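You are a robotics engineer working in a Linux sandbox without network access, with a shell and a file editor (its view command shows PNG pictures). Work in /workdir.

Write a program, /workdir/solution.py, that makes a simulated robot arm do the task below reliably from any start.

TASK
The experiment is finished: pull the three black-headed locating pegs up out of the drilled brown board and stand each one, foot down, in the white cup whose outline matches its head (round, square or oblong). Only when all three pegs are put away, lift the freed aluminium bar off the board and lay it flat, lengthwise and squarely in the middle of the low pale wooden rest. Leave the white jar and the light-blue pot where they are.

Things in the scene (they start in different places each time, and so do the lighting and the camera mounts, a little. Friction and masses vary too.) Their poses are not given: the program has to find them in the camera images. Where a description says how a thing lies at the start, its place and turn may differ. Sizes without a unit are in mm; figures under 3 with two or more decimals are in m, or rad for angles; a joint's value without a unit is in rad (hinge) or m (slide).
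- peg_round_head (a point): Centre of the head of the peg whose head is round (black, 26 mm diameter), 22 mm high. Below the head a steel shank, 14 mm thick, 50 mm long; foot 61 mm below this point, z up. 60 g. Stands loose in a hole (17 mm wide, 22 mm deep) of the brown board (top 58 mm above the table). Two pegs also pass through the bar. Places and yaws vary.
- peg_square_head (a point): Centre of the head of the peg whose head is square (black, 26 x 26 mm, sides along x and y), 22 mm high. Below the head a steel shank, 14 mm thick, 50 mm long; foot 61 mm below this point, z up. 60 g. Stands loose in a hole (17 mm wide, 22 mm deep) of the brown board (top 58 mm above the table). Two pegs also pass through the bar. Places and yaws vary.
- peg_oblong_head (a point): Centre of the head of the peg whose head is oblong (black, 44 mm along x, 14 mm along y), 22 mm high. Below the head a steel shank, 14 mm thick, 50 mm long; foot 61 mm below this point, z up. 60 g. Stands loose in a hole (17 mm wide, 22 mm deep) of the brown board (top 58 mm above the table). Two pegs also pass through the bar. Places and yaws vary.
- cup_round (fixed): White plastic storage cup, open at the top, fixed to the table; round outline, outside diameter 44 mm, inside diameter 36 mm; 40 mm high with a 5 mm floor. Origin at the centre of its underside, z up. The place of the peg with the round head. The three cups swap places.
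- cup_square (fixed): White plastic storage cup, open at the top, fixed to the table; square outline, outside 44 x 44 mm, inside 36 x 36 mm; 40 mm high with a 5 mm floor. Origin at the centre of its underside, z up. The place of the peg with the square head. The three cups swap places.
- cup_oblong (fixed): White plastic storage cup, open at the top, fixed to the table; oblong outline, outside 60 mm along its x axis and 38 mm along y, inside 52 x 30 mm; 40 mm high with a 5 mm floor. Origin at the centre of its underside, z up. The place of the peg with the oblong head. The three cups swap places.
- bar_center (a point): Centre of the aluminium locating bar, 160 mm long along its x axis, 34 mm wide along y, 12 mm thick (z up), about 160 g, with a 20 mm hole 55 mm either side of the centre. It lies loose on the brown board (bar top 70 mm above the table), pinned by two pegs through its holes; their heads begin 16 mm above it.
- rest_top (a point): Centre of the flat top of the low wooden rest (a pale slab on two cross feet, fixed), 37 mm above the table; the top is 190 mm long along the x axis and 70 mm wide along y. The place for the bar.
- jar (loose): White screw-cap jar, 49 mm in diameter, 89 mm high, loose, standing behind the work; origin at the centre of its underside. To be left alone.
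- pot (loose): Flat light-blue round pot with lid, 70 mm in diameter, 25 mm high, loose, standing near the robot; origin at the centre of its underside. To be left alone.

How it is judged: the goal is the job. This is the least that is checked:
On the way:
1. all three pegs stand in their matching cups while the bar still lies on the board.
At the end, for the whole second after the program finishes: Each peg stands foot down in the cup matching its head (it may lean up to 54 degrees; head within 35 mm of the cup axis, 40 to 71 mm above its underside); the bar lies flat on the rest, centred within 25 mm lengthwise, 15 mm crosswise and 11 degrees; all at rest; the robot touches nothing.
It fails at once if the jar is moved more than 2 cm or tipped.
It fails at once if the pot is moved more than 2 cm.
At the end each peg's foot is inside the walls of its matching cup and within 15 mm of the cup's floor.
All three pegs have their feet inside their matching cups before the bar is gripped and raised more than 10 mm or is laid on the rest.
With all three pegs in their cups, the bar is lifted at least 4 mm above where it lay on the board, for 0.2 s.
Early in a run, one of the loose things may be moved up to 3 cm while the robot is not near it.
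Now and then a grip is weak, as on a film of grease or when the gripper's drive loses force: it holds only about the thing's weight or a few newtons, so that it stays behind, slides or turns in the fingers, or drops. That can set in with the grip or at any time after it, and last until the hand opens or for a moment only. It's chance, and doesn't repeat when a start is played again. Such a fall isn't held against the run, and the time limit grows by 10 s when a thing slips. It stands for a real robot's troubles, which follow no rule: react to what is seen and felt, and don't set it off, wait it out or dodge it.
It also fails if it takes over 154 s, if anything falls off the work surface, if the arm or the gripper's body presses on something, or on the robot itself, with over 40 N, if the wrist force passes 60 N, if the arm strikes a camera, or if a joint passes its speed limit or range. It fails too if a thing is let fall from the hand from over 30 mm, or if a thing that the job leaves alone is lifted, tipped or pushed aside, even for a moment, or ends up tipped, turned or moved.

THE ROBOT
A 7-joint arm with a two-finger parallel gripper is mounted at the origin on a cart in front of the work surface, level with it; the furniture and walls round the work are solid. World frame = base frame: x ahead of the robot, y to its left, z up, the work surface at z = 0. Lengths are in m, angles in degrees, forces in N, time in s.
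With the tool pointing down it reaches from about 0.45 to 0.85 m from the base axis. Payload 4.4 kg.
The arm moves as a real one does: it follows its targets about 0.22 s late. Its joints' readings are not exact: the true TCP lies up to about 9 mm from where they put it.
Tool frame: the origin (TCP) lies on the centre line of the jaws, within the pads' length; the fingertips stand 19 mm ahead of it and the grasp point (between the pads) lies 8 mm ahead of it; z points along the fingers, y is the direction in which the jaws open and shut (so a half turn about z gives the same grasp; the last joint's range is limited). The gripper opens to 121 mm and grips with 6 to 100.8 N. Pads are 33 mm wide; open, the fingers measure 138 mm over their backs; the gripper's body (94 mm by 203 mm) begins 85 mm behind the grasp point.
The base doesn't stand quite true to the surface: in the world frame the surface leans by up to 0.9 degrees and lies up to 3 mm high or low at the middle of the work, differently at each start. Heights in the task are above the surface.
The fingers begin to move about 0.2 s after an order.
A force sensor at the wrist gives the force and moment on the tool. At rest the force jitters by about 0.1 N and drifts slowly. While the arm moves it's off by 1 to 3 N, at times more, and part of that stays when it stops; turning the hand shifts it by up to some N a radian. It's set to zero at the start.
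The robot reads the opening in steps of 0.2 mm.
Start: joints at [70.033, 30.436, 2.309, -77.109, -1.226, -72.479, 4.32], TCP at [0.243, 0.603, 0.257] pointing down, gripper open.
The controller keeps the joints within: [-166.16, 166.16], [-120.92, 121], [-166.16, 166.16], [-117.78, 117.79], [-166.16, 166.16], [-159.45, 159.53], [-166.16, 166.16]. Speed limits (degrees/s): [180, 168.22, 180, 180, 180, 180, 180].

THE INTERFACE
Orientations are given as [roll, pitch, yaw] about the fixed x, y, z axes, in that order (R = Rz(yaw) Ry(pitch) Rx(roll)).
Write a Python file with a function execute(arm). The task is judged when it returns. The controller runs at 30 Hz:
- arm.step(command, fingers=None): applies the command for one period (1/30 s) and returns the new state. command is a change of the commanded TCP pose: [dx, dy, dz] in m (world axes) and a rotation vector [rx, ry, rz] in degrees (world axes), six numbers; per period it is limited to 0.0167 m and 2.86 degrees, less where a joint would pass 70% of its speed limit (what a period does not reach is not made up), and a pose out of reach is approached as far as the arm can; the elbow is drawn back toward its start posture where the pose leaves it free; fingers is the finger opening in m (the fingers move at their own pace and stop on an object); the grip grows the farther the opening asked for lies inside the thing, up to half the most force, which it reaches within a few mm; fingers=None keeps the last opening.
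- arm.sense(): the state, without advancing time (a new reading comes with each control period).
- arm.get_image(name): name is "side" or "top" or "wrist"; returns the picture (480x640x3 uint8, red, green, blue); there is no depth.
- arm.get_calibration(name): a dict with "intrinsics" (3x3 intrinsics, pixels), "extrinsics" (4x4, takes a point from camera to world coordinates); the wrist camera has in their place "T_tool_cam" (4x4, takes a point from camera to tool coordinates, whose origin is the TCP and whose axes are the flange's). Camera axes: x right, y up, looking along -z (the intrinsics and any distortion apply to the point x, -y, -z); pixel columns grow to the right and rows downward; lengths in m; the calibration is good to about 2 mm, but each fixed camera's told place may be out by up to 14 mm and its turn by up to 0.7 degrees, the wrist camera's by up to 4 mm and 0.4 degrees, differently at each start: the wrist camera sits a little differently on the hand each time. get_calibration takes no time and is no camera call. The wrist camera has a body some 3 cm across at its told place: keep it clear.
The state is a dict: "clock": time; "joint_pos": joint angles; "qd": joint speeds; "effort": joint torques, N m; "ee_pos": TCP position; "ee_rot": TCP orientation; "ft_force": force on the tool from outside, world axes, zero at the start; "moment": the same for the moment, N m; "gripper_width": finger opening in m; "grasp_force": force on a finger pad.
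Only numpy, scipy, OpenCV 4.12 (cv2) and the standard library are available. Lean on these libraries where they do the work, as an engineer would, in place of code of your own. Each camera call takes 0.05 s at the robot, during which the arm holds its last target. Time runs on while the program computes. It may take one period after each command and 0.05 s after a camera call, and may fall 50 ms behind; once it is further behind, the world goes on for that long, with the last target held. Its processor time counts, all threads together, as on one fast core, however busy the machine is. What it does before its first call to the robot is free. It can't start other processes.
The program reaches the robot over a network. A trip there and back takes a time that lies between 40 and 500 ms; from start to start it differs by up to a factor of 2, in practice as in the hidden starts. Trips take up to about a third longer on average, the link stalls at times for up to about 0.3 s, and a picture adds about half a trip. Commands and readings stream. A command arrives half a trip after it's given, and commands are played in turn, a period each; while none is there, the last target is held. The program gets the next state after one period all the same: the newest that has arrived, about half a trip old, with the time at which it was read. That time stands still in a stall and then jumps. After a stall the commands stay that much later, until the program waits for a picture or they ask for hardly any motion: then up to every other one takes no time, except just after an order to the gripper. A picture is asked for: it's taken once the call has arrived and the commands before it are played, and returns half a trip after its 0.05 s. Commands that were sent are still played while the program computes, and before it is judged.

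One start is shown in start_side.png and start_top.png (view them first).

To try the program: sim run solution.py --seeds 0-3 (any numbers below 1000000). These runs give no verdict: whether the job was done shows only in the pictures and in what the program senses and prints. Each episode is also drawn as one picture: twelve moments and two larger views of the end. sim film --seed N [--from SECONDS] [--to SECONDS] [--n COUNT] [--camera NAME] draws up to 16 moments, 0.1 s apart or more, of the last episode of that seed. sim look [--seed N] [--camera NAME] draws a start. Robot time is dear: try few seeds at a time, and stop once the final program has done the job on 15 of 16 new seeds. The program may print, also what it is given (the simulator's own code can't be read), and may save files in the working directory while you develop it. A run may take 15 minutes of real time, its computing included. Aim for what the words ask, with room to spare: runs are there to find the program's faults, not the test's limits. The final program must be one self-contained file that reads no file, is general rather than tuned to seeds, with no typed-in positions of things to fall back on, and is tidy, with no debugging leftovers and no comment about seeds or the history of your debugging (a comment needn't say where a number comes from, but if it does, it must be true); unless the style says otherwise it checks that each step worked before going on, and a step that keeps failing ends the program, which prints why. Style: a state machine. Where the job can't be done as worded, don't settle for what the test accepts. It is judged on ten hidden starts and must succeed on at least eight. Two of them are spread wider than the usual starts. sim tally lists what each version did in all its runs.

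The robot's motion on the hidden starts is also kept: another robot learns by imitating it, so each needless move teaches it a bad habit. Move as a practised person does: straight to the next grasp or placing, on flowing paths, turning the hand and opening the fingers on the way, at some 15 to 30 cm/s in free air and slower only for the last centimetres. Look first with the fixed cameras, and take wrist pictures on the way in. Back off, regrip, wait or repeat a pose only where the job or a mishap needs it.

View /workdir/start_side.png

View /workdir/start_top.png

```bash
cd /workdir; ls -la; sim --help; sim run --help; nproc; python3 -V
```

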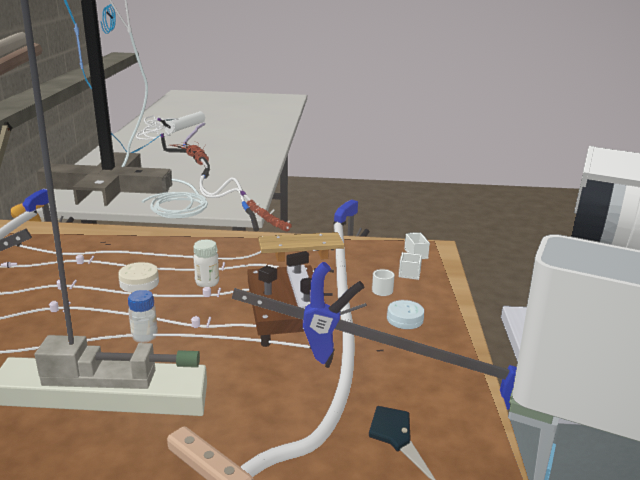

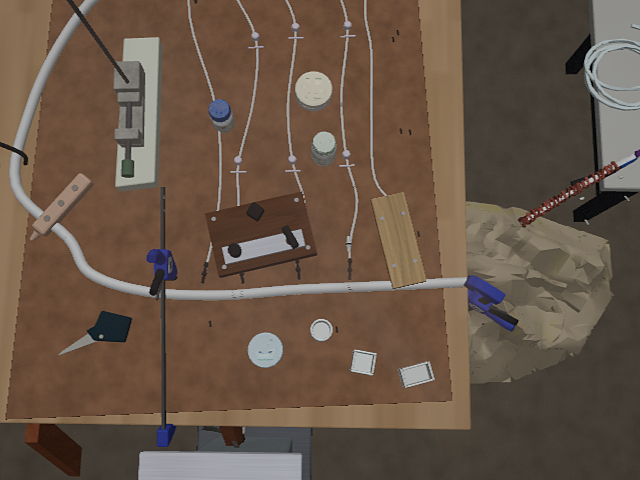

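```text
total 756
drwxr-xr-x  3 agent agent   4096 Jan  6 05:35 .
drwxr-xr-x 23 root  root    4096 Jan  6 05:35 ..
drwxr-xr-x  2 agent agent   4096 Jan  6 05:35 pics
-rw-r--r--  1 agent agent 367631 Jan  1  1970 start_side.png
-rw-r--r--  1 agent agent 391422 Jan  1  1970 start_top.png
usage: sim [-h] {run,look,film,tally} ...

positional arguments:
  {run,look,film,tally}

options:
  -h, --help            show this help message and exit
usage: sim run [-h] [--seeds SEEDS] [--film] program

positional arguments:
  program

options:
  -h, --help     show this help message and exit
  --seeds SEEDS
  --film
4
Python 3.13.15
```

```bash
cd /workdir; sim look --help; sim film --help; mkdir -p d; cat > probe.py <<'E'
import numpy as np, cv2, pickle, time
def execute(arm):
    s=arm.sense(); print(s)
    o={'s':s}
    for n in ['top','side','wrist']:
        o[n]=(arm.get_image(n),arm.get_calibration(n)); print(n,o[n][1], arm.sense()['clock'])
    pickle.dump(o,open('d/start_%d.pkl'%(time.time()*1000),'wb'))
E
time sim run probe.py --seeds 0; ls d pics; for i in 1 2 3; do sim look --seed $i --camera top; done
```

```text
usage: sim look [-h] [--seed SEED] [--camera CAMERA]

options:
  -h, --help       show this help message and exit
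  --seed SEED
  --camera CAMERA
usage: sim film [-h] [--seed SEED] [--from START] [--to STOP] [--n N]
                [--camera CAMERA]

options:
  -h, --help       show this help message and exit
  --seed SEED
  --from START
  --to STOP
  --n N
  --camera CAMERA
seed 0: ran (1.69 s)
  peaks (forces smoothed over 0.04 s; joint_speed as a share of its limit): {'wrist_N': 0.02, 'joint_speed': 0.0}
  printed:
    {'clock': 0.0, 'joint_pos': array([ 70.03271459,  30.4360261 ,   2.3130159 , -77.14799611,
            -1.21875334, -72.47970554,   4.32022312]), 'qd': array([-0.14579866, -0.05939443, -0.12195174, -0.00391066,  0.0738492 ,
            0.230086  ,  0.02550542]), 'effort': array([-1.49649658e-01, -5.03196701e+01, -2.16056210e+00,  1.67593920e+01,
           -1.04280449e+00,  6.43324527e-03,  4.79005029e-02]), 'ee_pos': array([0.24258016, 0.6026927 , 0.25720711]), 'ee_rot': array([-1.79993478e+02,  4.01495656e-02,  6.80747981e+01]), 'ft_force': array([0., 0., 0.]), 'moment': array([-0.00270068, -0.0017469 , -0.00406226]), 'grasp_force': 0.0, 'gripper_width': 0.12103}
    top {'intrinsics': array([[679.94055785,   0.        , 317.9315535 ],
           [  0.        , 679.94055785, 250.46286056],
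           [  0.        ,   0.        ,   1.        ]]), 'extrinsics': array([[-0.00309244,  0.98473374, -0.17403995,  0.33067208],
           [-0.99997307, -0.00420343, -0.0060153 , -0.18145288],
           [-0.00665503,  0.17401666,  0.98472022,  1.38479844],
           [ 0.        ,  0.        ,  0.        ,  1.        ]])} 0.1083
    side {'intrinsics': array([[642.94249666,   0.        , 318.4485633 ],
           [  0.        , 642.94249666, 243.42521614],
           [  0.        ,   0.        ,   1.        ]]), 'extrinsics': array([[-0.99773597,  0.02306879, -0.06317257,  0.4531184 ],
           [-0.06688339, -0.43868074,  0.89615056,  0.99334449],
           [-0.00703948,  0.89834684,  0.43923047,  0.66376624],
           [ 0.        ,  0.        ,  0.        ,  1.        ]])} 0.2417
    wrist {'intrinsics': array([[336.06895776,   0.        , 321.82339642],
           [  0.        , 336.06895776, 238.46965177],
           [  0.        ,   0.        ,   1.        ]]), 'T_tool_cam': array([[ 6.25383412e-04,  9.75542011e-01,  2.19812180e-01,
             7.10670550e-02],
           [ 9.99999789e-01, -5.71129693e-04, -3.10366198e-04,
            -1.94751010e-02],
           [-1.77234001e-04,  2.19812328e-01, -9.75542162e-01,
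            -1.91789787e-01],
           [ 0.00000000e+00,  0.00000000e+00,  0.00000000e+00,
             1.00000000e+00]])} 0.3667
1 run
d:
start_1799214221052.pkl

pics:
picture: /workdir/pics/look_1.png
picture: /workdir/pics/look_2.png
picture: /workdir/pics/look_3.png

real	0m8.362s
user	0m0.037s
sys	0m0.000s
```

```bash
cd /workdir; ls d pics; python3 -c "
import cv2,numpy as np
a=[cv2.imread(f'pics/look_{i}.png') for i in (1,2,3)];print([x.shape for x in a])
cv2.imwrite('m.png',np.vstack([np.hstack(a[:2]),np.hstack([a[2],a[2]*0])]))"
```

View /workdir/m.png

```text
d:
start_1799214221052.pkl

pics:
look_1.png
look_2.png
look_3.png
[(480, 640, 3), (480, 640, 3), (480, 640, 3)]
```

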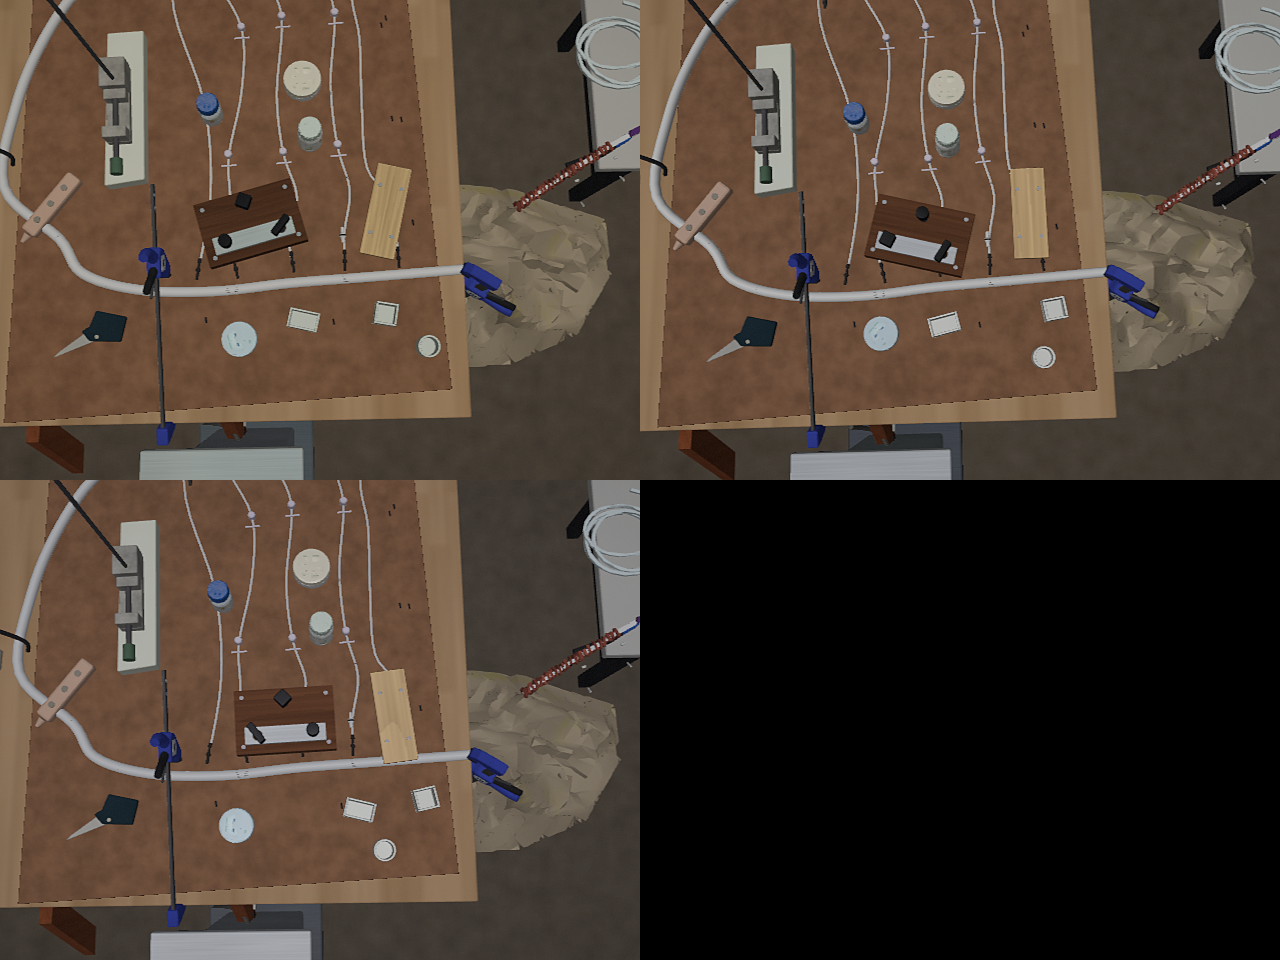

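```bash
cd /workdir; mv d/start_* d/s0.pkl; for i in $(seq 1 11); do sim run probe.py --seeds $i | grep -E "ran|\} [0-9]" | tr -d '\n' | tr -s ' '; echo; mv d/start_* d/s$i.pkl; done
cat > v.py <<'E'
import pickle,cv2,numpy as np
def ortho(img,K,T,z,x0,x1,y0,y1,r):
    xs=np.arange(x1,x0,-r);ys=np.arange(y1,y0,-r)
    X,Y=np.meshgrid(xs,ys,indexing='ij');P=np.stack([X,Y,X*0+z],-1)
    c=(P-T[:3,3])@T[:3,:3]*[1,-1,-1];u=c@K.T;u=(u[...,:2]/u[...,2:]).astype('f4')
    return cv2.remap(img,u,None,cv2.INTER_CUBIC)
if __name__=='__main__':
    o=pickle.load(open('d/s0.pkl','rb'));im,c=o['top']
    a=ortho(im,c['intrinsics'],c['extrinsics'],.04,.25,.9,-.55,.3,.0007)
    cv2.imwrite('m.png',a[...,::-1]);cv2.imwrite('m2.png',np.hstack([o['wrist'][0],cv2.resize(o['side'][0][200:360,220:440],None,fx=3,fy=3,interpolation=cv2.INTER_CUBIC)])[...,::-1])
E
python3 v.py
```

View /workdir/m.png

View /workdir/m2.png

```text
seed 1: ran (1.81 s) 1.00000000e+00]])} 0.125 [ 0. , 0. , 0. , 1. ]])} 0.3 1.00000000e+00]])} 0.4667
seed 2: ran (1.78 s) [ 0. , 0. , 0. , 1. ]])} 0.125 [ 0. , 0. , 0. , 1. ]])} 0.2833 1.00000000e+00]])} 0.45
seed 3: ran (1.77 s) [ 0. , 0. , 0. , 1. ]])} 0.125 [ 0. , 0. , 0. , 1. ]])} 0.2833 1.00000000e+00]])} 0.4417
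seed 4: ran (1.8 s) [ 0. , 0. , 0. , 1. ]])} 0.125 [ 0. , 0. , 0. , 1. ]])} 0.2917 1.00000000e+00]])} 0.4667
seed 5: ran (1.67 s) [ 0. , 0. , 0. , 1. ]])} 0.0917 [ 0. , 0. , 0. , 1. ]])} 0.225 1.00000000e+00]])} 0.3417
seed 6: ran (1.67 s) 1.00000000e+00]])} 0.1 [ 0. , 0. , 0. , 1. ]])} 0.225 1.00000000e+00]])} 0.35
seed 7: ran (1.82 s) [ 0. , 0. , 0. , 1. ]])} 0.1333 [ 0. , 0. , 0. , 1. ]])} 0.3083 1.00000000e+00]])} 0.475
seed 8: ran (1.72 s) [ 0. , 0. , 0. , 1. ]])} 0.125 [ 0. , 0. , 0. , 1. ]])} 0.25 1.00000000e+00]])} 0.4
seed 9: ran (1.67 s) [ 0. , 0. , 0. , 1. ]])} 0.0917 [ 0. , 0. , 0. , 1. ]])} 0.225 1.00000000e+00]])} 0.3417
seed 10: ran (1.72 s) 1.00000000e+00]])} 0.1083 [ 0. , 0. , 0. , 1. ]])} 0.2583 1.00000000e+00]])} 0.4
seed 11: ran (1.77 s) [ 0. , 0. , 0. , 1. ]])} 0.125 [ 0. , 0. , 0. , 1. ]])} 0.275 1.00000000e+00]])} 0.425
```

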